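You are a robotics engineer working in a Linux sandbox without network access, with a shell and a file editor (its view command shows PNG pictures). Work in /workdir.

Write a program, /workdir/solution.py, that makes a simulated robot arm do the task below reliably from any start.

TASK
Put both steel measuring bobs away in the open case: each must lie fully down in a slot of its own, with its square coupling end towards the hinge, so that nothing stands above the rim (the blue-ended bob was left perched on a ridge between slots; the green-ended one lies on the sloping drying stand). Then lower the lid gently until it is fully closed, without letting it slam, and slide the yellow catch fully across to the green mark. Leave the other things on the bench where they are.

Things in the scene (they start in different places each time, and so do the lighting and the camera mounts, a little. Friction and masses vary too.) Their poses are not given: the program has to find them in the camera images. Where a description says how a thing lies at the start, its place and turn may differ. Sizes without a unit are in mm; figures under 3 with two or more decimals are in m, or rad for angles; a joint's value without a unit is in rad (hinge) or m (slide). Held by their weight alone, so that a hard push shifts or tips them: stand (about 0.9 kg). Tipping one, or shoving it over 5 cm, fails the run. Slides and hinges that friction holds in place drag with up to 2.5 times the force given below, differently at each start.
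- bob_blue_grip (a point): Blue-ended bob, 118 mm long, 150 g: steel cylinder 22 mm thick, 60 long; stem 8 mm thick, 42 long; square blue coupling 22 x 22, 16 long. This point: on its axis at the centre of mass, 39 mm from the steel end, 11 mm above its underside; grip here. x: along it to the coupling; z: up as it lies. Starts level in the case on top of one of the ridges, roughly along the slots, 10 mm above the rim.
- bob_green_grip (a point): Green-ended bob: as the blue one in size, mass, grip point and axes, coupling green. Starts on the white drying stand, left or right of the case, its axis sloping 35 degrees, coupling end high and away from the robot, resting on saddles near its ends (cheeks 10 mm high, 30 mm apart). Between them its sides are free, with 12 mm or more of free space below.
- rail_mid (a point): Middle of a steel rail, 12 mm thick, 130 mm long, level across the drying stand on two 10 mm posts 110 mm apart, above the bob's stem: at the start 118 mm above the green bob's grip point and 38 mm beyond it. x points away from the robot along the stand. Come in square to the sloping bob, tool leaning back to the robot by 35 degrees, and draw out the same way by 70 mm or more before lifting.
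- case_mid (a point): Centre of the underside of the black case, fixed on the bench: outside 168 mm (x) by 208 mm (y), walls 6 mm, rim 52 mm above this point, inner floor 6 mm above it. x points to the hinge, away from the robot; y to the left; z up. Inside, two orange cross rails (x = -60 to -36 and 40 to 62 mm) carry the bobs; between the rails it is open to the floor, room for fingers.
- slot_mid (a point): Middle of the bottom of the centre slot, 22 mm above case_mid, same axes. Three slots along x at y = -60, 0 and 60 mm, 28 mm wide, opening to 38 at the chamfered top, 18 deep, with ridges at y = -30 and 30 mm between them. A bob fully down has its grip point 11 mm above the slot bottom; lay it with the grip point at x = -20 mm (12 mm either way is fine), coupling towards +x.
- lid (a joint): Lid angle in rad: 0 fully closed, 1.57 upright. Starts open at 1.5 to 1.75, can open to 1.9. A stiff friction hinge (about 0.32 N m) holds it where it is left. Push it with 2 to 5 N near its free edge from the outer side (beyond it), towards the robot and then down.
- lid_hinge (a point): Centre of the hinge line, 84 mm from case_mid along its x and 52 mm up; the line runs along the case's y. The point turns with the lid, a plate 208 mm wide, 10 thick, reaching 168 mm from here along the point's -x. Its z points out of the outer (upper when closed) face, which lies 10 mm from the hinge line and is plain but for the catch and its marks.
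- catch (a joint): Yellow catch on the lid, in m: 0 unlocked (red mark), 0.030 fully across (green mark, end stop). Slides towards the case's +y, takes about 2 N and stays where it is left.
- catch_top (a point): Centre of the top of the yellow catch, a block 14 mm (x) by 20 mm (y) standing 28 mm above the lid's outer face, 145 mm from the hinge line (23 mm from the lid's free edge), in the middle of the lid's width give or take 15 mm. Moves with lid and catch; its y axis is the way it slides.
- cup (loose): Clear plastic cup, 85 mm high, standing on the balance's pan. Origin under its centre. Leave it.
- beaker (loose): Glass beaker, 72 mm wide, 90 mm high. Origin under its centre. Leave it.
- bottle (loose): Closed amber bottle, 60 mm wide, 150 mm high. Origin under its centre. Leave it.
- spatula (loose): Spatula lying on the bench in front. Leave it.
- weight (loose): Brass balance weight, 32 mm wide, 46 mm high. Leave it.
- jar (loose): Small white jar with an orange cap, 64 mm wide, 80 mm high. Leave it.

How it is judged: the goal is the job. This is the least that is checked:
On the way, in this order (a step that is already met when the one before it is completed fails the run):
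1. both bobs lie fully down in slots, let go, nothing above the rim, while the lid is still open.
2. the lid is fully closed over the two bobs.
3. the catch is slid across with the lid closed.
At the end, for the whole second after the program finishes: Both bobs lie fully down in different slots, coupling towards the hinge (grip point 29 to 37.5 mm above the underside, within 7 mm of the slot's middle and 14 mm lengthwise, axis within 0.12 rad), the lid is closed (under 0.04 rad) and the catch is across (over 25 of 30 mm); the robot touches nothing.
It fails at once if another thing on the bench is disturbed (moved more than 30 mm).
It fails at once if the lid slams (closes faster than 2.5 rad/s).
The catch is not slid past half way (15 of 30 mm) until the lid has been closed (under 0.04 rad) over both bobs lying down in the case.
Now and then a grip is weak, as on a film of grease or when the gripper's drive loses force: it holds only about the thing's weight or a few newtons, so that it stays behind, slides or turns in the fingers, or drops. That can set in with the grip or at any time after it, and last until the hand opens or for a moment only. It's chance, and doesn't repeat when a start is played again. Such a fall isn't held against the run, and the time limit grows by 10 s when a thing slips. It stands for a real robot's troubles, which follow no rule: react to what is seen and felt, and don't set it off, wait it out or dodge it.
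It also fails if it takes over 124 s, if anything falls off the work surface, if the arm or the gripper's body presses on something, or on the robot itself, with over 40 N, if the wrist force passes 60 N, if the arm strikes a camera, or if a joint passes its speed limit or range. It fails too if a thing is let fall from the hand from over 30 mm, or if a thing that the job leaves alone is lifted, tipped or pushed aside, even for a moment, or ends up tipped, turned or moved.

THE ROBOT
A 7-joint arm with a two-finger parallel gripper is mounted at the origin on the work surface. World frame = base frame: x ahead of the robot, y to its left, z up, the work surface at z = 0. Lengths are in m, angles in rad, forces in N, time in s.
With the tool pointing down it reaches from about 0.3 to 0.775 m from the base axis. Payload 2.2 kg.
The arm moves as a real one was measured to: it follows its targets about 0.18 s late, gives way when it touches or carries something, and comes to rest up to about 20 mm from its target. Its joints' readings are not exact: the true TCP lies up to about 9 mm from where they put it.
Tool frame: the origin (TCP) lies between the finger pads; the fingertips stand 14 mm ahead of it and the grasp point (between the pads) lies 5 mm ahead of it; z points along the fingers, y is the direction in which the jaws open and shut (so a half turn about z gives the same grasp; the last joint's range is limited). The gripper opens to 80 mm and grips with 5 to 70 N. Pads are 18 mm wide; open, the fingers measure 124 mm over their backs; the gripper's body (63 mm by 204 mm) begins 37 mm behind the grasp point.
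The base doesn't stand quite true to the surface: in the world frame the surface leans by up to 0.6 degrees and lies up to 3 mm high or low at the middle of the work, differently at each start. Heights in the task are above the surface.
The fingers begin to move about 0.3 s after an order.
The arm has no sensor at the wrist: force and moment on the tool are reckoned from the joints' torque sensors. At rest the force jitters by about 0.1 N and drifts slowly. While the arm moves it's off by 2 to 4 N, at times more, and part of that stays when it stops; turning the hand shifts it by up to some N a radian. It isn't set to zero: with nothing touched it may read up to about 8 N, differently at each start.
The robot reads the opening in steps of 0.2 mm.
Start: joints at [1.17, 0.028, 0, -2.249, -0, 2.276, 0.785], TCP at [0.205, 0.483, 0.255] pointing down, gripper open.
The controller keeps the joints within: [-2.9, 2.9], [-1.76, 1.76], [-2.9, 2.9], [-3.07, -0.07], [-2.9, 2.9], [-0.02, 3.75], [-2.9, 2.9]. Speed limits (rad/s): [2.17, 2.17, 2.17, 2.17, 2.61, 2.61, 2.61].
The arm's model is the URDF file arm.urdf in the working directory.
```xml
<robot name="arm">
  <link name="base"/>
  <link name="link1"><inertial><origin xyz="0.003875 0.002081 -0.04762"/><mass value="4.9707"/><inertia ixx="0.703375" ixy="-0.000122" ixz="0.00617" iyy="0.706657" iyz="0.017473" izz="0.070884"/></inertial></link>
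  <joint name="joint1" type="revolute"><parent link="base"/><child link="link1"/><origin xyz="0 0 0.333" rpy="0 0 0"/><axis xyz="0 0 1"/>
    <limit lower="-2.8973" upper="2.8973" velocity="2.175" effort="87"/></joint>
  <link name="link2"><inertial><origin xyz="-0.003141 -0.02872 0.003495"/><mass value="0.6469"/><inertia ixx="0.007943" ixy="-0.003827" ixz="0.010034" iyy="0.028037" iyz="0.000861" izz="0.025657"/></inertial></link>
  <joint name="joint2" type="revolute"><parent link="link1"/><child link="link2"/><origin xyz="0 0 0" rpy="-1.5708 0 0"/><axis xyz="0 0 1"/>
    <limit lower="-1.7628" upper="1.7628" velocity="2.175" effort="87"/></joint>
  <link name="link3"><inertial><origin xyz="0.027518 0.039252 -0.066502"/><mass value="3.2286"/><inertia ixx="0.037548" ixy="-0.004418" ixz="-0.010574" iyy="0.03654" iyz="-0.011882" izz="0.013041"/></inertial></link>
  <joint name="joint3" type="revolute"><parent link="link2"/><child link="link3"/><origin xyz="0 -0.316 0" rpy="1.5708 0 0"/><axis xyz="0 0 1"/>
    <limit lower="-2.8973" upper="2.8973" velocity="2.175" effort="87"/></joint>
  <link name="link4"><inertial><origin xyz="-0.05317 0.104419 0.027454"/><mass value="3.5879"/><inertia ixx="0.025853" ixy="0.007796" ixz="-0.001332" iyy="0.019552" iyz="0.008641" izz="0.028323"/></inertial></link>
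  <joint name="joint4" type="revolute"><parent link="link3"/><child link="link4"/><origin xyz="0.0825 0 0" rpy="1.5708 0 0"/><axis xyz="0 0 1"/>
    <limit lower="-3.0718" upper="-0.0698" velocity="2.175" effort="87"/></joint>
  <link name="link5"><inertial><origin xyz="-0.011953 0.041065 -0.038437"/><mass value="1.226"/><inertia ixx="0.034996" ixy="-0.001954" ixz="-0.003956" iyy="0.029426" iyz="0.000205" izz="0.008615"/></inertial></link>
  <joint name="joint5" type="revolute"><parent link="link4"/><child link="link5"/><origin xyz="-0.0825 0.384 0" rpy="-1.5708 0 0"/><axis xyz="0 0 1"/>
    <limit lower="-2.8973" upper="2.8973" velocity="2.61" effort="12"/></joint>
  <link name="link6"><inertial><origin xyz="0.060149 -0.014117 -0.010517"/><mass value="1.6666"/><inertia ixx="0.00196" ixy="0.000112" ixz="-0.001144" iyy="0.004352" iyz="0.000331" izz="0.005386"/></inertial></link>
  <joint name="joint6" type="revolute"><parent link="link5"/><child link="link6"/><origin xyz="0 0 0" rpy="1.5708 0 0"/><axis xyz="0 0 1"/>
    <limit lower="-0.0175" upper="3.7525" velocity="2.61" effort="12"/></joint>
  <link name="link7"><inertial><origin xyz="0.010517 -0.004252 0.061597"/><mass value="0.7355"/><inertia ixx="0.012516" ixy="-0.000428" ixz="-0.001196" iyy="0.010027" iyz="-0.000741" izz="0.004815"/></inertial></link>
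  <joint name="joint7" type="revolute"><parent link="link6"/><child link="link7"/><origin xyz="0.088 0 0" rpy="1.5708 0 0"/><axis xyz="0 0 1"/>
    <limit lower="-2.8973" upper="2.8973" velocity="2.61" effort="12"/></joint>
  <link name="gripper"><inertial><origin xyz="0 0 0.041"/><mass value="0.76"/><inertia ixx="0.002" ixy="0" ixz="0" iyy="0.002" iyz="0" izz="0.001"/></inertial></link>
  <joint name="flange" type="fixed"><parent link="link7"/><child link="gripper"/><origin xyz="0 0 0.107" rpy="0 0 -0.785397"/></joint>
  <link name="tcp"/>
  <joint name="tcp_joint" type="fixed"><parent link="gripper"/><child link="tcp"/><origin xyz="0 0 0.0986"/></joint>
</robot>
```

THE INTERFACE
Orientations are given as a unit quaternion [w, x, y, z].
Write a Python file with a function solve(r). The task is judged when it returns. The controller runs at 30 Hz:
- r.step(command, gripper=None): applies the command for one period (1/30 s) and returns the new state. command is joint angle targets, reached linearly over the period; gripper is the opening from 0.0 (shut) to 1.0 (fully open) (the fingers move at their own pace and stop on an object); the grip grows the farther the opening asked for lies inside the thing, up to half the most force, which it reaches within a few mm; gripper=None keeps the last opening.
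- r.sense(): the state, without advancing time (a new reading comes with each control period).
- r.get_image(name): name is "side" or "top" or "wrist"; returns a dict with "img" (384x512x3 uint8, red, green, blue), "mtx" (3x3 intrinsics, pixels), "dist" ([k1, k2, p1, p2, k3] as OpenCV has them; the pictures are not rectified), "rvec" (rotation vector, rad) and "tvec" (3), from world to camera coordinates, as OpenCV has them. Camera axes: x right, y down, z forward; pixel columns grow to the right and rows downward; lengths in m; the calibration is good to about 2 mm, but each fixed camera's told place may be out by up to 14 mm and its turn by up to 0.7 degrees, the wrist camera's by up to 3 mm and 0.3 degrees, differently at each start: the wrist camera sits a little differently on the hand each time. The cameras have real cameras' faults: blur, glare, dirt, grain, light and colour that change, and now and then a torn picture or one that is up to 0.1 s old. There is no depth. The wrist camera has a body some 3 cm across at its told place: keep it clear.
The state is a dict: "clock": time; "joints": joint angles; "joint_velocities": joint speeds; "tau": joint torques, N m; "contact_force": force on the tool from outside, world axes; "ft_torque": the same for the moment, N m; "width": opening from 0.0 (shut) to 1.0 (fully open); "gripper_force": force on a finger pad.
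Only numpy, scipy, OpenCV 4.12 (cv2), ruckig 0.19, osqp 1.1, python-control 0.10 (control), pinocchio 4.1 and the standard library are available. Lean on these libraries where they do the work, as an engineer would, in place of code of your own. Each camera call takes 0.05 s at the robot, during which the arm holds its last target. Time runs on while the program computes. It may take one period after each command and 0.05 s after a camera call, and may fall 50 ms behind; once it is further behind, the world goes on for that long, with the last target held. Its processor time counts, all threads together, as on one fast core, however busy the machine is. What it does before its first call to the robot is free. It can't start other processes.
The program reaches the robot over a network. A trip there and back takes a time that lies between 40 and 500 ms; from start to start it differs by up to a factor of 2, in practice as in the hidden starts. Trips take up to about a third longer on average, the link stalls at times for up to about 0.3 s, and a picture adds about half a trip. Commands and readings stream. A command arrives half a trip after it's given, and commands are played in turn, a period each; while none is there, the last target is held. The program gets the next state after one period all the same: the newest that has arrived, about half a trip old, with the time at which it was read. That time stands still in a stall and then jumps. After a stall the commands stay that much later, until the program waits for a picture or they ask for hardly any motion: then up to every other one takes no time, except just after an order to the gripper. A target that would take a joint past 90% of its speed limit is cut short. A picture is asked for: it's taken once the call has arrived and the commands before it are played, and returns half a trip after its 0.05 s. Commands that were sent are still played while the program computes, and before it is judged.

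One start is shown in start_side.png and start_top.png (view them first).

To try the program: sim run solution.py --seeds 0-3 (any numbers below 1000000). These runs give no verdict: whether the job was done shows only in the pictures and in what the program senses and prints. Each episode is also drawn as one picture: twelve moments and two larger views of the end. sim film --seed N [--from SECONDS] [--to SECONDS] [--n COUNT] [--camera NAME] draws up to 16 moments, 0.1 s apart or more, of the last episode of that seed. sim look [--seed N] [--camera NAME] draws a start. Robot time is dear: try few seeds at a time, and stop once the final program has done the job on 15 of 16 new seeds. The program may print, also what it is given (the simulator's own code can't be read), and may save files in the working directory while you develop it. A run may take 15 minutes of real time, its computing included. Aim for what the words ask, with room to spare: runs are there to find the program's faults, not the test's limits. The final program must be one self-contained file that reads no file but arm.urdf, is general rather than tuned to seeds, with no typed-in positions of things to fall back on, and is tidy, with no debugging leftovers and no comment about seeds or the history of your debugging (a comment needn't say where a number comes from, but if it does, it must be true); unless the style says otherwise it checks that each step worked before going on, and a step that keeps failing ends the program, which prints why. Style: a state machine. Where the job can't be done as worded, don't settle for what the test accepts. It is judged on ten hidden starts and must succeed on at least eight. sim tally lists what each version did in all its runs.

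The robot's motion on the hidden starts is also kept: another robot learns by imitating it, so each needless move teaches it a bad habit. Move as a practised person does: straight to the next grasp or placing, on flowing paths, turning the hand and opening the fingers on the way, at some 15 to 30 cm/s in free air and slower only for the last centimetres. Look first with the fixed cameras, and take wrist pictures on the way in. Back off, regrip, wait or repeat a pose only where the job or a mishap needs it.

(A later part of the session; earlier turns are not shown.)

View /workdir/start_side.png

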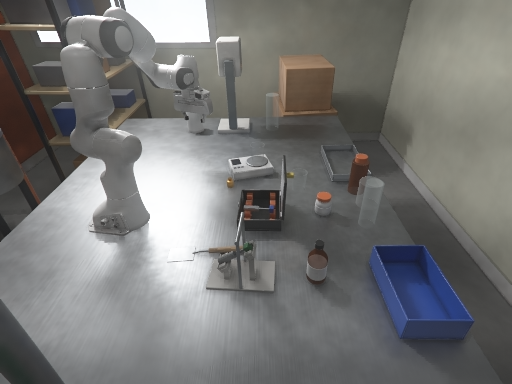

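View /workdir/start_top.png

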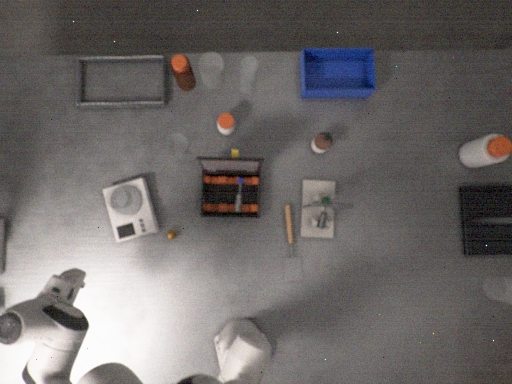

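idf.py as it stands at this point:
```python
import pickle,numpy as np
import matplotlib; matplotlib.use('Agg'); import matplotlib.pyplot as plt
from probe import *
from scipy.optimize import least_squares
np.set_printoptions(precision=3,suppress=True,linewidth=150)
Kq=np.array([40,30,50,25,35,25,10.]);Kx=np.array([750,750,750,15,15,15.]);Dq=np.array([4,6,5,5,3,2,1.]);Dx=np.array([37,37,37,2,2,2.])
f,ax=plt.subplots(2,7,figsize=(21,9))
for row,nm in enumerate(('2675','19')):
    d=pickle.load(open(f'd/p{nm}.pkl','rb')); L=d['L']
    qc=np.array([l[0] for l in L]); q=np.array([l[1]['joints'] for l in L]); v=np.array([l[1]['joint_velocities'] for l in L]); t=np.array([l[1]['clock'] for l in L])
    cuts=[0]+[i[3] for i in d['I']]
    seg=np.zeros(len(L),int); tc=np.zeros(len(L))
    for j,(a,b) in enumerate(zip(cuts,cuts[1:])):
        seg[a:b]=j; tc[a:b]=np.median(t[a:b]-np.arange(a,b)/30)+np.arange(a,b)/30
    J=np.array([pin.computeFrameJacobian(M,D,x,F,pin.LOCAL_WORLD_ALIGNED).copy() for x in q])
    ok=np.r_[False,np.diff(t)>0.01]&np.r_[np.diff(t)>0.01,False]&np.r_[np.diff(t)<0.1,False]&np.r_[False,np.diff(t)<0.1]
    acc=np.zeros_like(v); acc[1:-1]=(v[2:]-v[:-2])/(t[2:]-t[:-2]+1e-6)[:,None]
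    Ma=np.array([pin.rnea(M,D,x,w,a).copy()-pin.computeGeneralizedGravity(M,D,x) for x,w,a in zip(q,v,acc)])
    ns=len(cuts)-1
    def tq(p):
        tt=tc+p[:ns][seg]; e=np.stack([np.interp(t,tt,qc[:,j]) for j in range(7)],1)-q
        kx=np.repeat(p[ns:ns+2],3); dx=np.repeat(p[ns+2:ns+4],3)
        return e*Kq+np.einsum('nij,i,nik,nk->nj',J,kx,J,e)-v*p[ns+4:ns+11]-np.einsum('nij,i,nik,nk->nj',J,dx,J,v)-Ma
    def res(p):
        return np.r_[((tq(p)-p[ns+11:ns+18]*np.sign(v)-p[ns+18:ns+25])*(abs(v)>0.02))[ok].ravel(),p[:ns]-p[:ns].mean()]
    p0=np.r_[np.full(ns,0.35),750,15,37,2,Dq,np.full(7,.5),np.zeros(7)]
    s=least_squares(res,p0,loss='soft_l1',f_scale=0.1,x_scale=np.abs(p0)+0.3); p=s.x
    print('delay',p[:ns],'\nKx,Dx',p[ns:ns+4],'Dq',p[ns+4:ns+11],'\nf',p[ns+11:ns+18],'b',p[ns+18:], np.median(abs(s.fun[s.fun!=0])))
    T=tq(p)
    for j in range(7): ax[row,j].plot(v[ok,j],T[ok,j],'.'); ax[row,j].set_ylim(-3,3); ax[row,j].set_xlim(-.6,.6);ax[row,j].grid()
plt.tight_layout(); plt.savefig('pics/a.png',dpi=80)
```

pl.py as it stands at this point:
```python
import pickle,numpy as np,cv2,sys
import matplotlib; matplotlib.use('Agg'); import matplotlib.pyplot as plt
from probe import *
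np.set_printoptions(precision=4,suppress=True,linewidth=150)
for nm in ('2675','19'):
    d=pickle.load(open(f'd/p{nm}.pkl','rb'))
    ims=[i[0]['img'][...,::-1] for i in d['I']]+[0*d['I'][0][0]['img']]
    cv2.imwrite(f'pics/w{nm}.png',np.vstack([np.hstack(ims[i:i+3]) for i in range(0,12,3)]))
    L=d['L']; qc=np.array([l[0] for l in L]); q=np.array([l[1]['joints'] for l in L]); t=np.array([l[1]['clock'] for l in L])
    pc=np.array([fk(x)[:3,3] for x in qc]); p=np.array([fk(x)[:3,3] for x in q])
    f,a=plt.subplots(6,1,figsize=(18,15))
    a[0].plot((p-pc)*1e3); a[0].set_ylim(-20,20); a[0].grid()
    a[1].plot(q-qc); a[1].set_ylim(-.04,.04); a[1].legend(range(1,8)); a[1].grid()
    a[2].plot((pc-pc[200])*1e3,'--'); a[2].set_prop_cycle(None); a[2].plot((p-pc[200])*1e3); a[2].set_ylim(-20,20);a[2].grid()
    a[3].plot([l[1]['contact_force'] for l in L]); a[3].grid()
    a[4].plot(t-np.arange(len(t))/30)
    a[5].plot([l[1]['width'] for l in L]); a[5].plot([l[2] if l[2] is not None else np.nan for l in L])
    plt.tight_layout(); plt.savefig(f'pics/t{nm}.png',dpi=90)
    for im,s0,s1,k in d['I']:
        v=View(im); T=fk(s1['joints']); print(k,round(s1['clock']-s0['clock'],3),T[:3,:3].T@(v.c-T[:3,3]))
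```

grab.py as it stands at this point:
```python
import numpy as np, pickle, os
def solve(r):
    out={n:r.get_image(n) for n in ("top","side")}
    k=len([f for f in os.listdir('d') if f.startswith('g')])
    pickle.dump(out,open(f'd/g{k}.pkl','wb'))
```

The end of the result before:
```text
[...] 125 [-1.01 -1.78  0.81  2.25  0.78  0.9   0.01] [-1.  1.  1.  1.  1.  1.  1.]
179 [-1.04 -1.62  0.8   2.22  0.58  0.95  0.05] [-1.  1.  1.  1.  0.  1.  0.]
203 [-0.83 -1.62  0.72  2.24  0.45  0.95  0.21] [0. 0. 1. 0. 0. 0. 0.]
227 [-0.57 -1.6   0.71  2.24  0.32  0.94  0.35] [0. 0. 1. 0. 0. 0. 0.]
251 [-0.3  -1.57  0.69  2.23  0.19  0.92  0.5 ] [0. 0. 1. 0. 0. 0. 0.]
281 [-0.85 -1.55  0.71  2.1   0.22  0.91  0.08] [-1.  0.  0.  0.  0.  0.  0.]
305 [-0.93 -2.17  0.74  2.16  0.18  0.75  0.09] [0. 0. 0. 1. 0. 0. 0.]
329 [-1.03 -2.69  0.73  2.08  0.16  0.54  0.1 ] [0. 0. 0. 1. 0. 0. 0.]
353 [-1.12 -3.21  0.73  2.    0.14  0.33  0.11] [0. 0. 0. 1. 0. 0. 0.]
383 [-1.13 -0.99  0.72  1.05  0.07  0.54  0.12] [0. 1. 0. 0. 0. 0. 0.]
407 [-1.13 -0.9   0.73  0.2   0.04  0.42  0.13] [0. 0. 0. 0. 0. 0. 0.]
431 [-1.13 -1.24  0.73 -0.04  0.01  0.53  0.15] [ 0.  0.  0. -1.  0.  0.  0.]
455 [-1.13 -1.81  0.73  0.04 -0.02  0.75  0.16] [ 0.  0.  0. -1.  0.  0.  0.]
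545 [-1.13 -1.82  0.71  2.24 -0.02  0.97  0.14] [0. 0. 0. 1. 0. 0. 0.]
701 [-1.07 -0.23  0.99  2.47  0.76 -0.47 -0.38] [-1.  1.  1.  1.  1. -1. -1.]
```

```bash
cd /workdir; cat > p1_head.py <<'E'
"""Put two measuring bobs away in their case, close the lid and slide the catch.

The top camera gives the rough layout, and the wrist camera fits edge models of
the case, the stand and the bobs on the way in. Job is the state machine.

A pose is [x, y, z, yaw, pitch] in the world; positive pitch raises the x axis.
For the hand it is that of the grasp point, with the camera on the +x side, so
that positive pitch leans the tool back.
"""
from collections import namedtuple

import cv2
import numpy as np
import pinocchio as pin

cv2.setNumThreads(1)

DT = 1 / 30
UP = np.array([0.0, 0.0, 1.0])

# Bob, in its own frame.
BOB_RADIUS, STEM_RADIUS = 0.011, 0.004
STEEL_END, SHOULDER, NECK, BOB_TIP = -0.039, 0.021, 0.063, 0.079
COUPLING = np.array([0.071, 0.0, 0.0])

# Case, in its own frame.
CASE_X, CASE_Y, RIM, WALL = 0.084, 0.104, 0.052, 0.006
RAILS = ((-0.060, -0.036), (0.040, 0.062))
SLOT_BOTTOM, RIDGE_TOP, SLOT_PITCH = 0.022, 0.040, 0.060
SEAT_X, SEAT_Z = -0.020, SLOT_BOTTOM + BOB_RADIUS
LID_LENGTH, LID_THICKNESS = 0.168, 0.010
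CATCH_RADIUS, CATCH_HEIGHT, CATCH_HALF, CATCH_Y = 0.145, 0.028, 0.010, 0.015

# Stand, level and with its origin at the green bob's grip point.
SLOPE = np.radians(35)
RAIL_X, RAIL_Z, RAIL_HALF, POST_Y = 0.038, 0.118, 0.065, 0.055
STAND_HEIGHT, PLATE_Z = 0.085, -0.075
PLATE_X, PLATE_Y = (-0.065, 0.135), 0.060


def rotation(yaw, pitch):
    """Rotation matrices for scalar or array angles."""
    cy, sy, cp, sp = np.cos(yaw), np.sin(yaw), np.cos(pitch), np.sin(pitch)
    rows = [cy * cp, -sy, -cy * sp, sy * cp, cy, -sy * sp, sp, 0 * sp, cp]
    return np.stack(rows, -1).reshape(np.shape(yaw) + (3, 3))


def to_world(pose, points):
    """Points of a body's frame in the world, for one pose or an array of them."""
    turn = np.swapaxes(rotation(pose[..., 3], pose[..., 4]), -1, -2)
    origin = pose[..., :3] if pose.ndim == 1 else pose[:, None, :3]
    return np.asarray(points) @ turn + origin


def to_local(pose, points):
    return (np.asarray(points) - pose[:3]) @ rotation(pose[3], pose[4])


def offset(pose, x=0.0, y=0.0, z=0.0, pitch=None):
    """The pose shifted along its own axes, optionally with another pitch."""
    return np.r_[to_world(pose, [x, y, z]), pose[3], pose[4] if pitch is None else pitch]


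def wrap(angle):
    return (angle + np.pi) % (2 * np.pi) - np.pi


def grid(*axes):
    return np.stack(np.meshgrid(*axes, indexing="ij"), -1).reshape(-1, len(axes))


E
cat > p2_vision.py <<'E'
# ---------------------------------------------------------------- pictures

class View:
    """One calibrated picture with its colour and edge maps."""

    def __init__(self, shot):
        self.mtx = np.array(shot["mtx"], float)
        self.dist = np.array(shot["dist"], float).ravel()
        self.turn = cv2.Rodrigues(np.array(shot["rvec"], float))[0]
        self.centre = -self.turn.T @ np.ravel(shot["tvec"])
        self.image = cv2.GaussianBlur(cv2.medianBlur(shot["img"], 3).astype(np.float32), (0, 0), 0.8)
        self.tones = cv2.log(self.image + 25)
        gx = cv2.Sobel(self.tones, -1, 1, 0, scale=1 / 8)
        gy = cv2.Sobel(self.tones, -1, 0, 1, scale=1 / 8)
        xx, yy, xy = (cv2.transform(m, np.full((1, 3), 1 / 3)) for m in (gx * gx, gy * gy, gx * gy))
        energy = xx + yy
        energy += 6 * np.median(energy[::4, ::4]) + 5e-5
        # Edge direction as a doubled angle, of length 1 for a clear edge and 0 for none.
        self.edges = cv2.merge([(xx - yy) / energy, 2 * xy / energy])

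    def project(self, points):
        """Pixels of world points; those far outside the field of view stay outside."""
        p = (np.asarray(points) - self.centre) @ self.turn.T
        depth = np.maximum(p[..., 2], 1e-3)
        x, y = p[..., 0] / depth, p[..., 1] / depth
        k1, k2, p1, p2, k3 = self.dist
        r = np.minimum(x * x + y * y, 1.0)
        gain = 1 + r * (k1 + r * (k2 + r * k3))
        u = x * gain + 2 * p1 * x * y + p2 * (r + 2 * x * x)
        v = y * gain + 2 * p2 * x * y + p1 * (r + 2 * y * y)
        return np.stack([self.mtx[0, 0] * u + self.mtx[0, 2], self.mtx[1, 1] * v + self.mtx[1, 2]], -1)

    def at_height(self, pixel, z):
        """The points at height z that are seen in a pixel."""
        xy = cv2.undistortPoints(np.array(pixel, float).reshape(1, 1, 2), self.mtx, self.dist)
        ray = self.turn.T @ np.r_[xy.ravel(), 1.0]
        return self.centre + np.multiply.outer((z - self.centre[2]) / ray[2], ray)

    def sees(self, pixels, margin=3):
        h, w = self.image.shape[:2]
        return ((pixels >= margin) & (pixels < np.array([w, h]) - margin)).all(-1)

    def colour(self, name):
        """How strongly each pixel shows a colour: 0 for grey, about 0.5 for pure."""
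        grey = np.median(self.image[::8, ::8].reshape(-1, 3), 0) + 10
        r, g, b = cv2.split(cv2.transform(self.image, np.diag(grey.mean() / grey)))
        if name == "orange":
            excess = np.minimum(r - b, 3 * (r - g) + 0.1 * r)
        elif name == "yellow":
            excess = np.minimum(r, g) - b - np.abs(r - g)
        elif name == "green":
            excess = g - np.maximum(r, b)
        else:
            excess = np.minimum(b - r, 3 * (b - g) + 0.1 * b)
        return np.maximum(excess / (cv2.max(cv2.max(r, g), b) + 25), 0)

    def blob(self, name, near, radius, size):
        """Centre pixel of the best patch of a colour around a world point, or None."""
        scale = self.mtx[0, 0] / np.linalg.norm(near - self.centre)
        strength = self.colour(name)
        region = np.zeros(strength.shape, np.uint8)
        cv2.circle(region, [int(c) for c in np.clip(self.project(near), -4000, 4000)], int(radius * scale), 1, -1)
        width = max(int(0.5 * size * scale), 2) | 1
        _, peak, _, where = cv2.minMaxLoc(cv2.blur(strength, (width, width)), region)
        if peak < 0.10:
            return None
        _, labels, _, centres = cv2.connectedComponentsWithStats((strength > 0.55 * peak).astype(np.uint8))
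        label = labels[where[1], where[0]]
        return centres[label] if label else np.array(where, float)


def sample(image, pixels):
    """Bilinear look-up at a 2-D array of pixels, 0 outside the picture."""
    return cv2.remap(image, pixels.astype(np.float32), None, cv2.INTER_LINEAR)


# Edge models: functions of the eye's place in the body's frame that return the
# visible edges as pairs of neighbouring points, shape (n, 2, 3).

def line(a, b, spacing=0.004):
    a, b = np.array(a, float), np.array(b, float)
    length = np.linalg.norm(b - a)
    count = max(int(length / spacing), 2)
    points = a + np.outer((np.arange(count) + 0.5) / count, b - a)
    return np.stack([points, points + 0.001 * (b - a) / length], 1)


def cylinder(a, b, radius, eye, spacing=0.004):
    """The two outlines of a cylinder."""
    a, b = np.array(a, float), np.array(b, float)
    side = np.cross(b - a, eye - a)
    side *= radius / np.linalg.norm(side)
    return [line(a + s * side, b + s * side, spacing) for s in (-1, 1)]


def end_face(x, radius, eye, outward):
    """The part of a round end's rim, on the x axis, that lies on the outline."""
    towards = np.arctan2(eye[1], eye[2])
    if (eye[0] - x) * outward > 0:
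        towards += np.pi
    angle = towards + np.linspace(-1.0, 1.0, 10)[:, None] + [0.0, 0.05]
    return np.stack([x + 0 * angle, radius * np.sin(angle), radius * np.cos(angle)], -1)


def block(low, high, eye, spacing=0.002):
    """The outline of a box."""
    bounds = np.array([low, high], float)
    facing = np.array([eye < bounds[0], eye > bounds[1]])
    edges = []
    for along, i, j in ((0, 1, 2), (1, 2, 0), (2, 0, 1)):
        for si, sj in ((0, 0), (0, 1), (1, 0), (1, 1)):
            if facing[si, i] != facing[sj, j]:
                ends = bounds.copy()
                ends[:, i], ends[:, j] = bounds[si, i], bounds[sj, j]
                edges.append(line(*ends, spacing))
    return edges


def bob_model(eye):
    r = BOB_RADIUS
    shoulder = end_face(SHOULDER, r, eye, 1)
    return np.concatenate(
        cylinder([STEEL_END, 0, 0], [SHOULDER, 0, 0], r, eye, 0.003)
        + cylinder([SHOULDER + 0.004, 0, 0], [NECK - 0.004, 0, 0], STEM_RADIUS, eye, 0.003)
        + block([NECK, -r, -r], [BOB_TIP, r, r], eye)
        + [end_face(STEEL_END, r, eye, -1), shoulder])


def stand_frame_model(eye):
    (x0, x1), y, z = PLATE_X, PLATE_Y, PLATE_Z
    edges = [line([x0, -y, z], [x0, y, z], 0.008), line([x1, -y, z], [x1, y, z], 0.008)]
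    for s in (-1, 1):
        edges.append(line([x0, s * y, z], [x1, s * y, z], 0.01))
        edges += cylinder([RAIL_X, s * POST_Y, z], [RAIL_X, s * POST_Y, RAIL_Z], 0.005, eye, 0.01)
    edges += cylinder([RAIL_X, -RAIL_HALF, RAIL_Z], [RAIL_X, RAIL_HALF, RAIL_Z], 0.006, eye, 0.008)
    return np.concatenate(edges)


def stand_model(eye):
    """The stand with the green bob on it."""
    slope = np.array([0, 0, 0, 0, SLOPE])
    return np.concatenate([stand_frame_model(eye), to_world(slope, bob_model(to_local(slope, eye)))])


def case_model(eye):
    """The rim's outer edge and the tops of the ridges."""
    x, y = CASE_X, CASE_Y
    edges = [line([-x, -y, RIM], [-x, y, RIM], 0.005)]
    edges += [line([-x, s * y, RIM], [x - 0.01, s * y, RIM], 0.005) for s in (-1, 1)]
    for x0, x1 in RAILS:
        hidden = x0 if eye[0] > x0 else x1
        for middle in (-0.088, -0.030, 0.030, 0.088):
            edges.append(line([hidden, middle - 0.009, RIDGE_TOP], [hidden, middle + 0.009, RIDGE_TOP], 0.003))
        for middle in (-SLOT_PITCH, 0, SLOT_PITCH):
            edges.append(line([hidden, middle - 0.008, SLOT_BOTTOM], [hidden, middle + 0.008, SLOT_BOTTOM]))
    return np.concatenate(edges)


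def model_edges(view, model, pose):
    return model(to_local(pose, view.centre))


def edge_scores(view, edges, poses, blur):
    """For each pose, how well the picture's edges follow the model's, up to 1."""
    field = cv2.GaussianBlur(view.edges, (0, 0), blur)
    pixels = view.project(to_world(poses, edges.reshape(-1, 3)))
    at = pixels[:, ::2]
    tx, ty = np.moveaxis(pixels[:, 1::2] - at, -1, 0)
    seen = sample(field, at)
    return (((ty * ty - tx * tx) * seen[..., 0] - 2 * tx * ty * seen[..., 1]) / (tx * tx + ty * ty + 1e-9)).mean(1)


def edge_offsets(view, edges, pose, reach):
    """For each model point: its normal in the picture, and the distance to the
    likeliest edge along it, with a weight."""
    pixels = view.project(to_world(pose, edges))
    at, tangent = pixels[:, 0], pixels[:, 1] - pixels[:, 0]
    tangent /= np.linalg.norm(tangent, axis=1, keepdims=True) + 1e-9
    normal = tangent[:, ::-1] * [1, -1]
    steps = np.arange(-reach - 2, reach + 3)
    across = at[:, None] + steps[:, None] * normal[:, None]
    profile = sum(sample(view.tones, across + k * tangent[:, None]) for k in (-2, 0, 2)) / 3
    slope = np.linalg.norm(profile[:, 2:] - profile[:, :-2], axis=2)
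    before, here, after = slope[:, :-2], slope[:, 1:-1], slope[:, 2:]
    merit = here / (here + 0.15) * ((here >= before) & (here > after)) * np.exp(-(steps[2:-2] / reach) ** 2)
    pick = np.arange(len(at)), merit.argmax(1)
    fraction = 0.5 * (after - before)[pick] / np.maximum((2 * here - before - after)[pick], 1e-6)
    weight = merit[pick] * view.sees(at, reach + 3)
    return normal, steps[2:-2][pick[1]] + np.clip(fraction, -0.5, 0.5), weight


Fit = namedtuple("Fit", "pose score")


def refine(views, model, pose, spread, reaches=(8, 6, 4, 3, 3)):
    """Robust least-squares fit of a model to the edges of one or more pictures.
    spread is how far each coordinate is expected to lie from the first guess."""
    guess, spread = pose, np.maximum(spread, 1e-6)
    probes = np.vstack([np.zeros(5), 1e-4 * np.eye(5)])
    for reach in reaches:
        rows, gaps, weights = [], [], []
        for view in views:
            edges = model_edges(view, model, pose)
            normal, gap, weight = edge_offsets(view, edges, pose, reach)
            moved = view.project(to_world(pose + probes, edges[:, 0]))
            rows.append(np.einsum("pnk,nk->np", moved[1:] - moved[0], normal) / 1e-4)
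            gaps.append(gap)
            weights.append(weight)
        rows, gaps, weights = map(np.concatenate, (rows, gaps, weights))
        step = np.zeros(5)
        for _ in range(4):
            w = 0.1 * weights / (1 + ((gaps - rows @ step) / (0.4 * reach)) ** 2)
            step = np.linalg.solve(rows.T * w @ rows + np.diag(spread ** -2),
                                   rows.T * w @ gaps + (guess - pose) / spread ** 2)
        pose = pose + step
    return Fit(pose, np.mean([edge_scores(v, model_edges(v, model, pose), pose[None], 1.0)[0] for v in views]))


def search(views, model, poses, spread, keep=3, blur=2.0):
    """Refine the most promising of many candidate poses and return the best fit."""
    middle = np.median(poses, 0)
    scores = sum(edge_scores(v, model_edges(v, model, middle)[::2], poses, blur) for v in views)
    fits = []
    for _ in range(keep):
        best = poses[scores.argmax()]
        fits.append(refine(views, model, best, spread))
        scores[np.abs((poses - best) / [0.006, 0.006, 0.012, 0.08, 0.15]).max(1) < 1] = -np.inf
    return max(fits, key=lambda fit: fit.score)


def plan_view(view, image, xs, ys, z):
    """A map of the picture redrawn on the level plane at height z."""
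    return sample(image, view.project(grid(xs, ys, [z])).reshape(len(xs), len(ys), 2))


def find_rails(view, xs, ys, yaws):
    """The case's pose, roughly, from its two orange rails, and how orange they are."""
    cell = xs[1] - xs[0]
    z = 0.5 * (SLOT_BOTTOM + RIDGE_TOP)
    orange = plan_view(view, np.minimum(view.colour("orange"), 0.3) / 0.3, xs, ys, z)
    half = int(0.115 / cell)
    span = np.arange(-half, half + 1) * cell
    best = Fit(None, -np.inf)
    for yaw in yaws:
        x, y, _ = to_local(np.array([0, 0, 0, yaw, 0]), grid(span, span, [0])).T
        soft = [np.clip(0.5 + np.minimum(np.minimum(x - a, b - x), CASE_Y - WALL - abs(y)) / cell, 0, 1) for a, b in RAILS]
        shape = sum(soft).reshape(len(span), -1).astype(np.float32)
        match = cv2.matchTemplate(orange, (shape - shape.mean()) / shape.sum(), cv2.TM_CCORR)
        _, score, _, (j, i) = cv2.minMaxLoc(match)
        if score > best.score:
            best = Fit(np.array([xs[i + half], ys[j + half], 0, yaw, 0]), score)
    return best


def fit_case(view, rough):
    """The case's pose from a wrist picture."""
    span = np.arange(-0.17, 0.17, 0.003)
    start = find_rails(view, rough[0] + span, rough[1] + span, rough[3] + np.arange(-0.09, 0.1, 0.03)).pose
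    shifts = np.arange(-0.006, 0.007, 0.003)
    poses = start + grid(shifts, shifts, np.arange(-0.012, 0.013, 0.004), [-0.02, 0, 0.02], [0])
    return search([view], case_model, poses, [0.01, 0.01, 0.01, 0.05, 0], keep=2)


def poses_behind(view, pixel, heights, yaws, pitches, point):
    """Candidate poses that put a point of the body on the ray through a pixel."""
    height, yaw, pitch = grid(heights, yaws, pitches).T
    return np.c_[view.at_height(pixel, height) - rotation(yaw, pitch) @ point, yaw, pitch]


E
cat > tv.py <<'E'
exec(open('p1_head.py').read()+open('p2_vision.py').read())
import pickle,time,glob
np.set_printoptions(precision=4,suppress=True,linewidth=170)
def draw(v,model,pose,im=None,col=(0,0,255),k=1):
    if im is None:
        im=v.image[...,::-1]; im=np.ascontiguousarray((255*(im/max(np.percentile(im,95),1)).clip(0,1)**0.7).astype(np.uint8))
        im=cv2.resize(im,None,fx=k,fy=k,interpolation=cv2.INTER_CUBIC)
    for p in v.project(to_world(pose,model_edges(v,model,pose)[:,0])):
        if abs(p).max()<2000: cv2.circle(im,tuple(int(round(x)) for x in (p+.5)*k-.5),1,col,-1)
    return im
def sheet(ims,n=3,f='pics/a.png'):
    ims=ims+[0*ims[0]]*(-len(ims)%n); cv2.imwrite(f,np.vstack([np.hstack(ims[i:i+n]) for i in range(0,len(ims),n)]))
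E
cat > t1.py <<'E'
from tv import *
ims=[]
for nm in ('2675','19'):
    d=pickle.load(open(f'd/p{nm}.pkl','rb')); cx,cy,ca=d['case']
    for k in (0,2):
        t=time.time(); v=View(d['I'][k][0]); t1=time.time(); f=fit_case(v,np.array([cx,cy,0,ca,0])); print(nm,k,f,t1-t,time.time()-t1); ims.append(draw(v,case_model,f.pose))
    for k in (6,8,9,10):
        v=View(d['I'][k][0]); t=time.time(); px=v.blob('green',d['G'],0.06,0.02)
        poses=poses_behind(v,px,np.arange(0.11,0.15,0.005),np.arange(-.4,.4,.04),[0],rotation(0.,SLOPE)@COUPLING)
        f=search([v],stand_model,poses,[.01,.01,.01,.1,0]); 
        b=refine([v],bob_model,f.pose+[0,0,0,0,SLOPE],[.01,.01,.01,.1,0])
        print(nm,k,f,b,time.time()-t); ims.append(draw(v,stand_model,f.pose))
sheet(ims)
E
python3 t1.py
```

View /workdir/pics/a.png

```text
2675 0 Fit(pose=array([ 0.4628, -0.1187, -0.003 , -0.2058,  0.    ]), score=np.float64(0.6171365300193655)) 0.03132009506225586 0.04784727096557617
2675 2 Fit(pose=array([ 0.4646, -0.1218,  0.0069, -0.1942,  0.    ]), score=np.float64(0.6006950964636222)) 0.008743524551391602 0.0326387882232666
2675 6 Fit(pose=array([ 0.4314,  0.3735,  0.0905, -0.1574, -0.    ]), score=np.float64(0.49121940822090976)) Fit(pose=array([ 0.4321,  0.3735,  0.0895, -0.1489,  0.6109]), score=np.float64(0.5821588634624872)) 0.08182740211486816
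2675 8 Fit(pose=array([ 0.4303,  0.3717,  0.0897, -0.1627, -0.    ]), score=np.float64(0.4546617297022581)) Fit(pose=array([ 0.4304,  0.3716,  0.0895, -0.165 ,  0.6109]), score=np.float64(0.6451874965305003)) 0.057671546936035156
2675 9 Fit(pose=array([ 0.4316,  0.3738,  0.0902, -0.1768,  0.    ]), score=np.float64(0.4548097138646841)) Fit(pose=array([ 0.4315,  0.3734,  0.0902, -0.1753,  0.6109]), score=np.float64(0.6017941065516942)) 0.06203198432922363
2675 10 Fit(pose=array([ 0.4294,  0.3712,  0.0896, -0.1643,  0.    ]), score=np.float64(0.39586108579579526)) Fit(pose=array([ 0.4298,  0.3719,  0.0876, -0.1714,  0.6109]), score=np.float64(0.5511510684086671)) 0.06345343589782715
19 0 Fit(pose=array([ 0.5625,  0.1105, -0.0034,  0.2026,  0.    ]), score=np.float64(0.67097939247314)) 0.010498046875 0.04901242256164551
19 2 Fit(pose=array([ 0.5597,  0.1171, -0.0007,  0.2062,  0.    ]), score=np.float64(0.5421122895041358)) 0.00821542739868164 0.04922819137573242
19 6 Fit(pose=array([ 0.3738, -0.3482,  0.0905,  0.1328, -0.    ]), score=np.float64(0.4819494463008073)) Fit(pose=array([ 0.369 , -0.3478,  0.0967,  0.1725,  0.6109]), score=np.float64(0.5100221341786112)) 0.07504796981811523
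19 8 Fit(pose=array([ 0.3738, -0.3463,  0.0872,  0.1353, -0.    ]), score=np.float64(0.45690263859632124)) Fit(pose=array([ 0.3721, -0.3466,  0.0889,  0.1677,  0.6109]), score=np.float64(0.5208151583259856)) 0.07775449752807617
19 9 Fit(pose=array([ 0.3745, -0.3443,  0.0878,  0.1269, -0.    ]), score=np.float64(0.42580170644661475)) Fit(pose=array([ 0.3751, -0.3462,  0.0841,  0.1394,  0.6109]), score=np.float64(0.6021432700610417)) 0.07790017127990723
19 10 Fit(pose=array([ 0.3735, -0.3477,  0.0849,  0.1371,  0.    ]), score=np.float64(0.45198308532654224)) Fit(pose=array([ 0.3716, -0.3481,  0.09  ,  0.1411,  0.6109]), score=np.float64(0.407746743865871)) 0.09182214736938477
```

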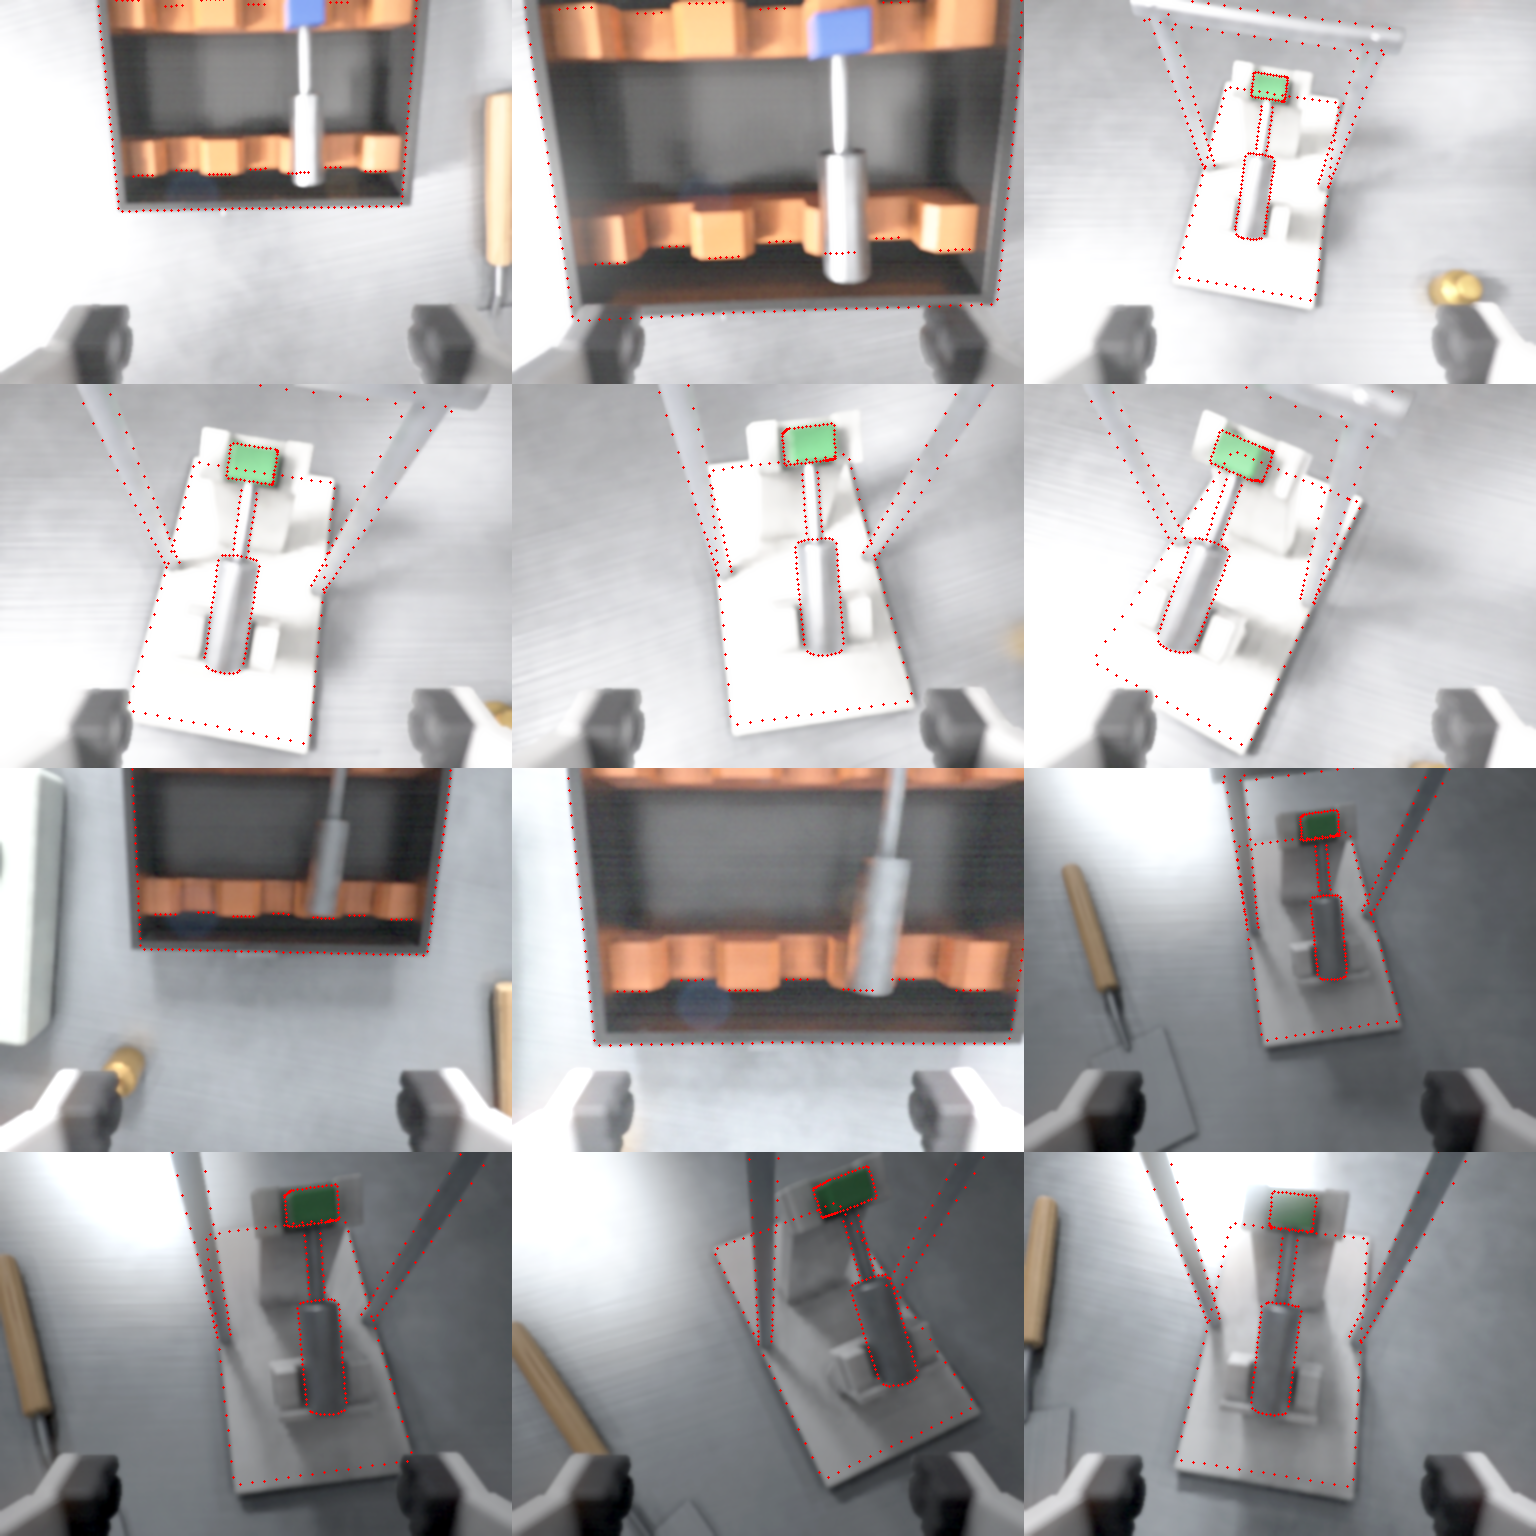

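```bash
cd /workdir; python3 - <<'E'
s=open('p2_vision.py').read()
s=s.replace('''    """The rim's outer edge and the tops of the ridges."""
    x, y = CASE_X, CASE_Y
    edges = [line([-x, -y, RIM], [-x, y, RIM], 0.005)]
    edges += [line([-x, s * y, RIM], [x - 0.01, s * y, RIM], 0.005) for s in (-1, 1)]
''','''    """The rim and the outlines of the rails."""
    edges = []
    for x, y, spacing in ((CASE_X, CASE_Y, 0.004), (CASE_X - WALL, CASE_Y - WALL, 0.008)):
        edges.append(line([-x, -y, RIM], [-x, y, RIM], spacing))
        edges += [line([-x, s * y, RIM], [x - 0.01, s * y, RIM], spacing) for s in (-1, 1)]
''')
s=s.replace('''        self.tones = cv2.log(self.image + 25)
        gx = cv2.Sobel(self.tones, -1, 1, 0, scale=1 / 8)
        gy = cv2.Sobel(self.tones, -1, 0, 1, scale=1 / 8)
''','''        tones = cv2.log(self.image + 25)
        gx = cv2.Sobel(tones, -1, 1, 0, scale=1 / 8)
        gy = cv2.Sobel(tones, -1, 0, 1, scale=1 / 8)
''')
s=s.replace('''sample(view.tones, across + k * tangent[:, None]) for k in (-2, 0, 2)) / 3
    slope = np.linalg.norm(profile[:, 2:] - profile[:, :-2], axis=2)
''','''sample(view.image, across + k * tangent[:, None]) for k in (-2, 0, 2)) / 3
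    slope = np.linalg.norm(profile[:, 2:] - profile[:, :-2], axis=2) / (profile.mean((1, 2))[:, None] + 25)
''')
s+='''def find_case(view):
    """The case's rough pose from the top camera."""
    return find_rails(view, np.arange(0.2, 0.9, 0.004), np.arange(-0.5, 0.5, 0.004), np.arange(-0.5, 0.51, 0.04))


def find_stand(view, case):
    """The stand's rough pose from the top camera: plate, rail and bob are each
    matched on a plan view at their own height."""
    cell, half = 0.004, 40
    xs, ys = np.arange(0.1, 0.9, cell), np.arange(-0.72, 0.72, cell)
    grey = cv2.log(view.image.mean(2) + 25)
    (x0, x1), y = PLATE_X, PLATE_Y
    plate = np.concatenate([line([x, -y, 0], [x, y, 0], 0.002) for x in (x0, x1)]
                           + [line([x0, s, 0], [x1, s, 0], 0.002) for s in (-y, y)])
    rail = np.concatenate([line([RAIL_X + s, -RAIL_HALF, 0], [RAIL_X + s, RAIL_HALF, 0], 0.002) for s in (-0.006, 0.006)])
    body = np.concatenate([line([-0.035, s, 0], [0.015, s, 0], 0.002) for s in (-0.012, 0.012)])
    layers = []
    for edges, z, weight in ((plate, PLATE_Z, 1.0), (rail, RAIL_Z, 0.6), (body, 0.0, 0.3)):
        plan = plan_view(view, grey, xs, ys, STAND_HEIGHT + z)
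        gx, gy = cv2.Sobel(plan, -1, 0, 1, scale=1 / 8), cv2.Sobel(plan, -1, 1, 0, scale=1 / 8)
        energy = gx * gx + gy * gy
        energy += 6 * np.median(energy[::4, ::4]) + 5e-5
        field = cv2.merge([(gx * gx - gy * gy) / energy, 2 * gx * gy / energy])
        layers.append((edges, cv2.GaussianBlur(field, (0, 0), 0.8), weight))
    coupling = rotation(0.0, SLOPE) @ COUPLING
    green = plan_view(view, cv2.GaussianBlur(view.colour("green"), (0, 0), 1.5), xs, ys, STAND_HEIGHT + coupling[2])
    green = 0.3 * np.minimum(green / 0.15, 1)

    def shifted(image, point):
        i, j = np.rint(point[:2] / cell).astype(int) + half
        return image[i:i + len(xs) - 2 * half, j:j + len(ys) - 2 * half]

    inner = grid(xs[half:-half], ys[half:-half], [0])
    beside = (abs(to_local(case, inner)[:, 1]) > CASE_Y + PLATE_Y).reshape(len(xs) - 2 * half, -1)
    best = Fit(None, -np.inf)
    for yaw in np.arange(-0.48, 0.49, 0.06):
        turn = rotation(yaw, 0.0).T
        total = shifted(green, coupling @ turn).copy()
        for edges, field, weight in layers:
            turned = edges[::4] @ turn
            tx, ty, _ = 1000 * (turned[:, 1] - turned[:, 0]).T
            for point, c, s in zip(turned[:, 0], ty * ty - tx * tx, -2 * tx * ty):
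                total += cv2.transform(shifted(field, point), np.array([[c, s]]) * weight / len(turned))
        _, score, _, (j, i) = cv2.minMaxLoc(total * beside)
        if score > best.score:
            best = Fit(np.array([xs[i + half], ys[j + half], STAND_HEIGHT, yaw, 0]), score)
    return best


def on_lid(angle, radius, height, y=0.0):
    """In the case's frame, the point at a radius from the hinge and a height above the lid's outer face."""
    out = LID_THICKNESS + height
    return np.stack([CASE_X - radius * np.cos(angle) + out * np.sin(angle), y + 0 * angle,
                     RIM + radius * np.sin(angle) + out * np.cos(angle)], -1)


def find_lid_angle(view, case):
    """The open lid's angle from where the top camera sees the catch, or None."""
    angle, y = grid(np.arange(1.35, 1.95, 0.01), np.arange(-0.03, 0.021, 0.002)).T
    pixels = view.project(to_world(case, on_lid(angle, CATCH_RADIUS + 0.007, CATCH_HEIGHT / 2, y)))
    yellow = sample(cv2.GaussianBlur(view.colour("yellow"), (0, 0), 1.5), pixels[None])[0]
    print(y[yellow.argmax()], yellow.max())
    return angle[yellow.argmax()] if yellow.max() > 0.05 else None


'''
open('p2_vision.py','w').write(s)
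E
cat > t2.py <<'E'
import tv
from tv import *
from scipy.optimize import minimize
V=[]
for nm in ('2675','19'):
    d=pickle.load(open(f'd/p{nm}.pkl','rb')); cx,cy,ca=d['case']
    for k in (0,1,2):
        v=View(d['I'][k][0]); print(nm,k,fit_case(v,np.array([cx,cy,0,ca,0])))
    for k in (6,8,9,10):
        v=View(d['I'][k][0]); px=v.blob('green',d['G'],0.06,0.02)
        poses=poses_behind(v,px,np.arange(0.11,0.15,0.005),np.arange(-.4,.4,.04),[0],rotation(0.,SLOPE)@COUPLING)
        V.append((v,search([v],stand_model,poses,[.01,.01,.01,.1,0]).pose))
def f(p):
    tv.PLATE_X=(p[0]/1e3,p[1]/1e3); tv.PLATE_Y=p[2]/1e3; tv.PLATE_Z=p[3]/1e3
    return -np.mean([refine([v],stand_model,q,[.01,.01,.01,.1,0],(4,3)).score for v,q in V])
p=np.array([-65,135,60,-75.])
for it in range(2):
    for i in range(4):
        c=[p+np.eye(4)[i]*k for k in range(-4,5)]; sc=[f(x) for x in c]; p=c[np.argmin(sc)]
    print(p,f(p))
for v,q in V: print(refine([v],stand_model,q,[.01,.01,.01,.1,0]))
ims=[]
for k in range(16):
    g=pickle.load(open(f'd/g{k}.pkl','rb')); t0=time.time(); v=View(g['top']); c=find_case(v); t1=time.time(); s=find_stand(v,c.pose); t2=time.time()
    print(k,c.pose,round(c.score,2),s.pose,round(s.score,2),find_lid_angle(v,c.pose),round(t1-t0,2),round(t2-t1,2))
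    im=draw(v,case_model,c.pose,k=2); 
    for p in v.project(to_world(s.pose,stand_model(to_local(s.pose,v.centre))[::3,0])): im[int(p[1]*2+1),int(p[0]*2+1)]=(0,0,255)
    u,w=(v.project(s.pose[:3])*2).astype(int); ims.append(cv2.resize(im[w-90:w+60,u-75:u+75],None,fx=2,fy=2,interpolation=0))
sheet(ims,4)
E
python3 t2.py
```

View /workdir/pics/a.png

```text
2675 0 Fit(pose=array([ 0.4651, -0.1224,  0.0073, -0.2045,  0.    ]), score=np.float64(0.7208243929812478))
2675 1 Fit(pose=array([ 0.4612, -0.1243,  0.0024, -0.2026,  0.    ]), score=np.float64(0.5819639332569054))
2675 2 Fit(pose=array([ 0.4649, -0.1218,  0.0074, -0.1977,  0.    ]), score=np.float64(0.6331890529748251))
19 0 Fit(pose=array([ 0.5628,  0.1107, -0.0026,  0.2028,  0.    ]), score=np.float64(0.6608003692294461))
19 1 Fit(pose=array([ 0.5601,  0.117 , -0.0002,  0.2047, -0.    ]), score=np.float64(0.5594191438666963))
19 2 Fit(pose=array([ 0.5599,  0.1171, -0.0002,  0.206 ,  0.    ]), score=np.float64(0.5425086612922547))
[-69. 137.  60. -74.] -0.48368061479144564
[-70. 137.  60. -74.] -0.4952708641354137
Fit(pose=array([ 0.4296,  0.3738,  0.0936, -0.164 , -0.    ]), score=np.float64(0.53305678074194))
Fit(pose=array([ 0.4296,  0.3717,  0.0914, -0.1628, -0.    ]), score=np.float64(0.5109956453732594))
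Fit(pose=array([ 0.4313,  0.3739,  0.091 , -0.1751,  0.    ]), score=np.float64(0.48892227757162504))
Fit(pose=array([ 0.4293,  0.3712,  0.0907, -0.1643, -0.    ]), score=np.float64(0.42854165096216573))
Fit(pose=array([ 0.3732, -0.348 ,  0.0906,  0.1328, -0.    ]), score=np.float64(0.5257747041630666))
Fit(pose=array([ 0.3733, -0.3462,  0.0876,  0.1357, -0.    ]), score=np.float64(0.49208069980758873))
Fit(pose=array([ 0.3739, -0.3439,  0.0888,  0.1311, -0.    ]), score=np.float64(0.48620182957903835))
Fit(pose=array([ 0.3724, -0.3478,  0.0864,  0.1318, -0.    ]), score=np.float64(0.491764785269139))
-0.011999999999999983 0.29509896
0 [ 0.468 -0.12   0.    -0.22   0.   ] 0.56 [ 0.444  0.376  0.085 -0.18   0.   ] 1.17 1.5300000000000002 0.04 0.37
-0.015999999999999986 0.15599263
1 [0.544 0.132 0.    0.18  0.   ] 0.57 [ 0.368 -0.32   0.085  0.12   0.   ] 1.36 1.7300000000000004 0.04 0.34
-0.015999999999999986 0.2044462
2 [0.508 0.068 0.    0.06  0.   ] 0.52 [ 0.548 -0.332  0.085  0.     0.   ] 1.38 1.6100000000000003 0.03 0.36
-0.013999999999999985 0.21119209
3 [ 0.54  -0.108  0.    -0.22   0.   ] 0.55 [ 0.588  0.244  0.085 -0.24   0.   ] 1.42 1.7700000000000005 0.04 0.34
-0.015999999999999986 0.23157747
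4 [ 0.5    0.084  0.    -0.22   0.   ] 0.52 [0.488 0.404 0.085 0.36  0.   ] 0.69 1.6700000000000004 0.03 0.32
-0.013999999999999985 0.23512454
5 [ 0.448  0.004  0.    -0.1    0.   ] 0.57 [ 0.34  -0.408  0.085 -0.12   0.   ] 1.4 1.7700000000000005 0.03 0.28
-0.01999999999999999 0.23648618
6 [ 0.552  0.02   0.    -0.02   0.   ] 0.57 [0.384 0.332 0.085 0.24  0.   ] 0.99 1.7900000000000005 0.03 0.26
-0.013999999999999985 0.25384527
7 [ 0.572 -0.048  0.    -0.14   0.   ] 0.55 [ 0.44   0.32   0.085 -0.18   0.   ] 1.22 1.6500000000000004 0.03 0.26
-0.017999999999999988 0.33952087
8 [0.544 0.14  0.    0.14  0.   ] 0.53 [0.416 0.424 0.085 0.24  0.   ] 0.99 1.7200000000000004 0.02 0.26
-0.011999999999999983 0.14503807
9 [0.588 0.008 0.    0.1   0.   ] 0.55 [ 0.468  0.388  0.085 -0.12   0.   ] 0.93 1.7100000000000004 0.03 0.33
-0.009999999999999981 0.3324768
10 [ 0.56  -0.096  0.    -0.18   0.   ] 0.57 [ 0.444  0.312  0.085 -0.06   0.   ] 1.31 1.7800000000000005 0.03 0.27
-0.017999999999999988 0.26146838
11 [ 0.504  0.04   0.    -0.14   0.   ] 0.47 [ 0.544  0.32   0.085 -0.06   0.   ] 1.11 1.7500000000000004 0.04 0.34
-0.021999999999999992 0.12967509
12 [ 0.544  0.16   0.    -0.1    0.   ] 0.58 [0.392 0.436 0.085 0.    0.   ] 1.08 1.5700000000000003 0.03 0.32
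-0.011999999999999983 0.29953054
13 [ 0.564 -0.008  0.    -0.22   0.   ] 0.55 [ 0.52   0.28   0.085 -0.06   0.   ] 0.91 1.5200000000000002 0.04 0.33
-0.017999999999999988 0.19889969
14 [0.56 0.12 0.   0.18 0.  ] 0.59 [ 0.424 -0.224  0.085  0.     0.   ] 1.56 1.5800000000000003 0.04 0.36
-0.01999999999999999 0.2783927
15 [ 0.476  0.008  0.    -0.18   0.   ] 0.56 [ 0.508  0.244  0.085 -0.24   0.   ] 0.99 1.6200000000000003 0.04 0.36
```

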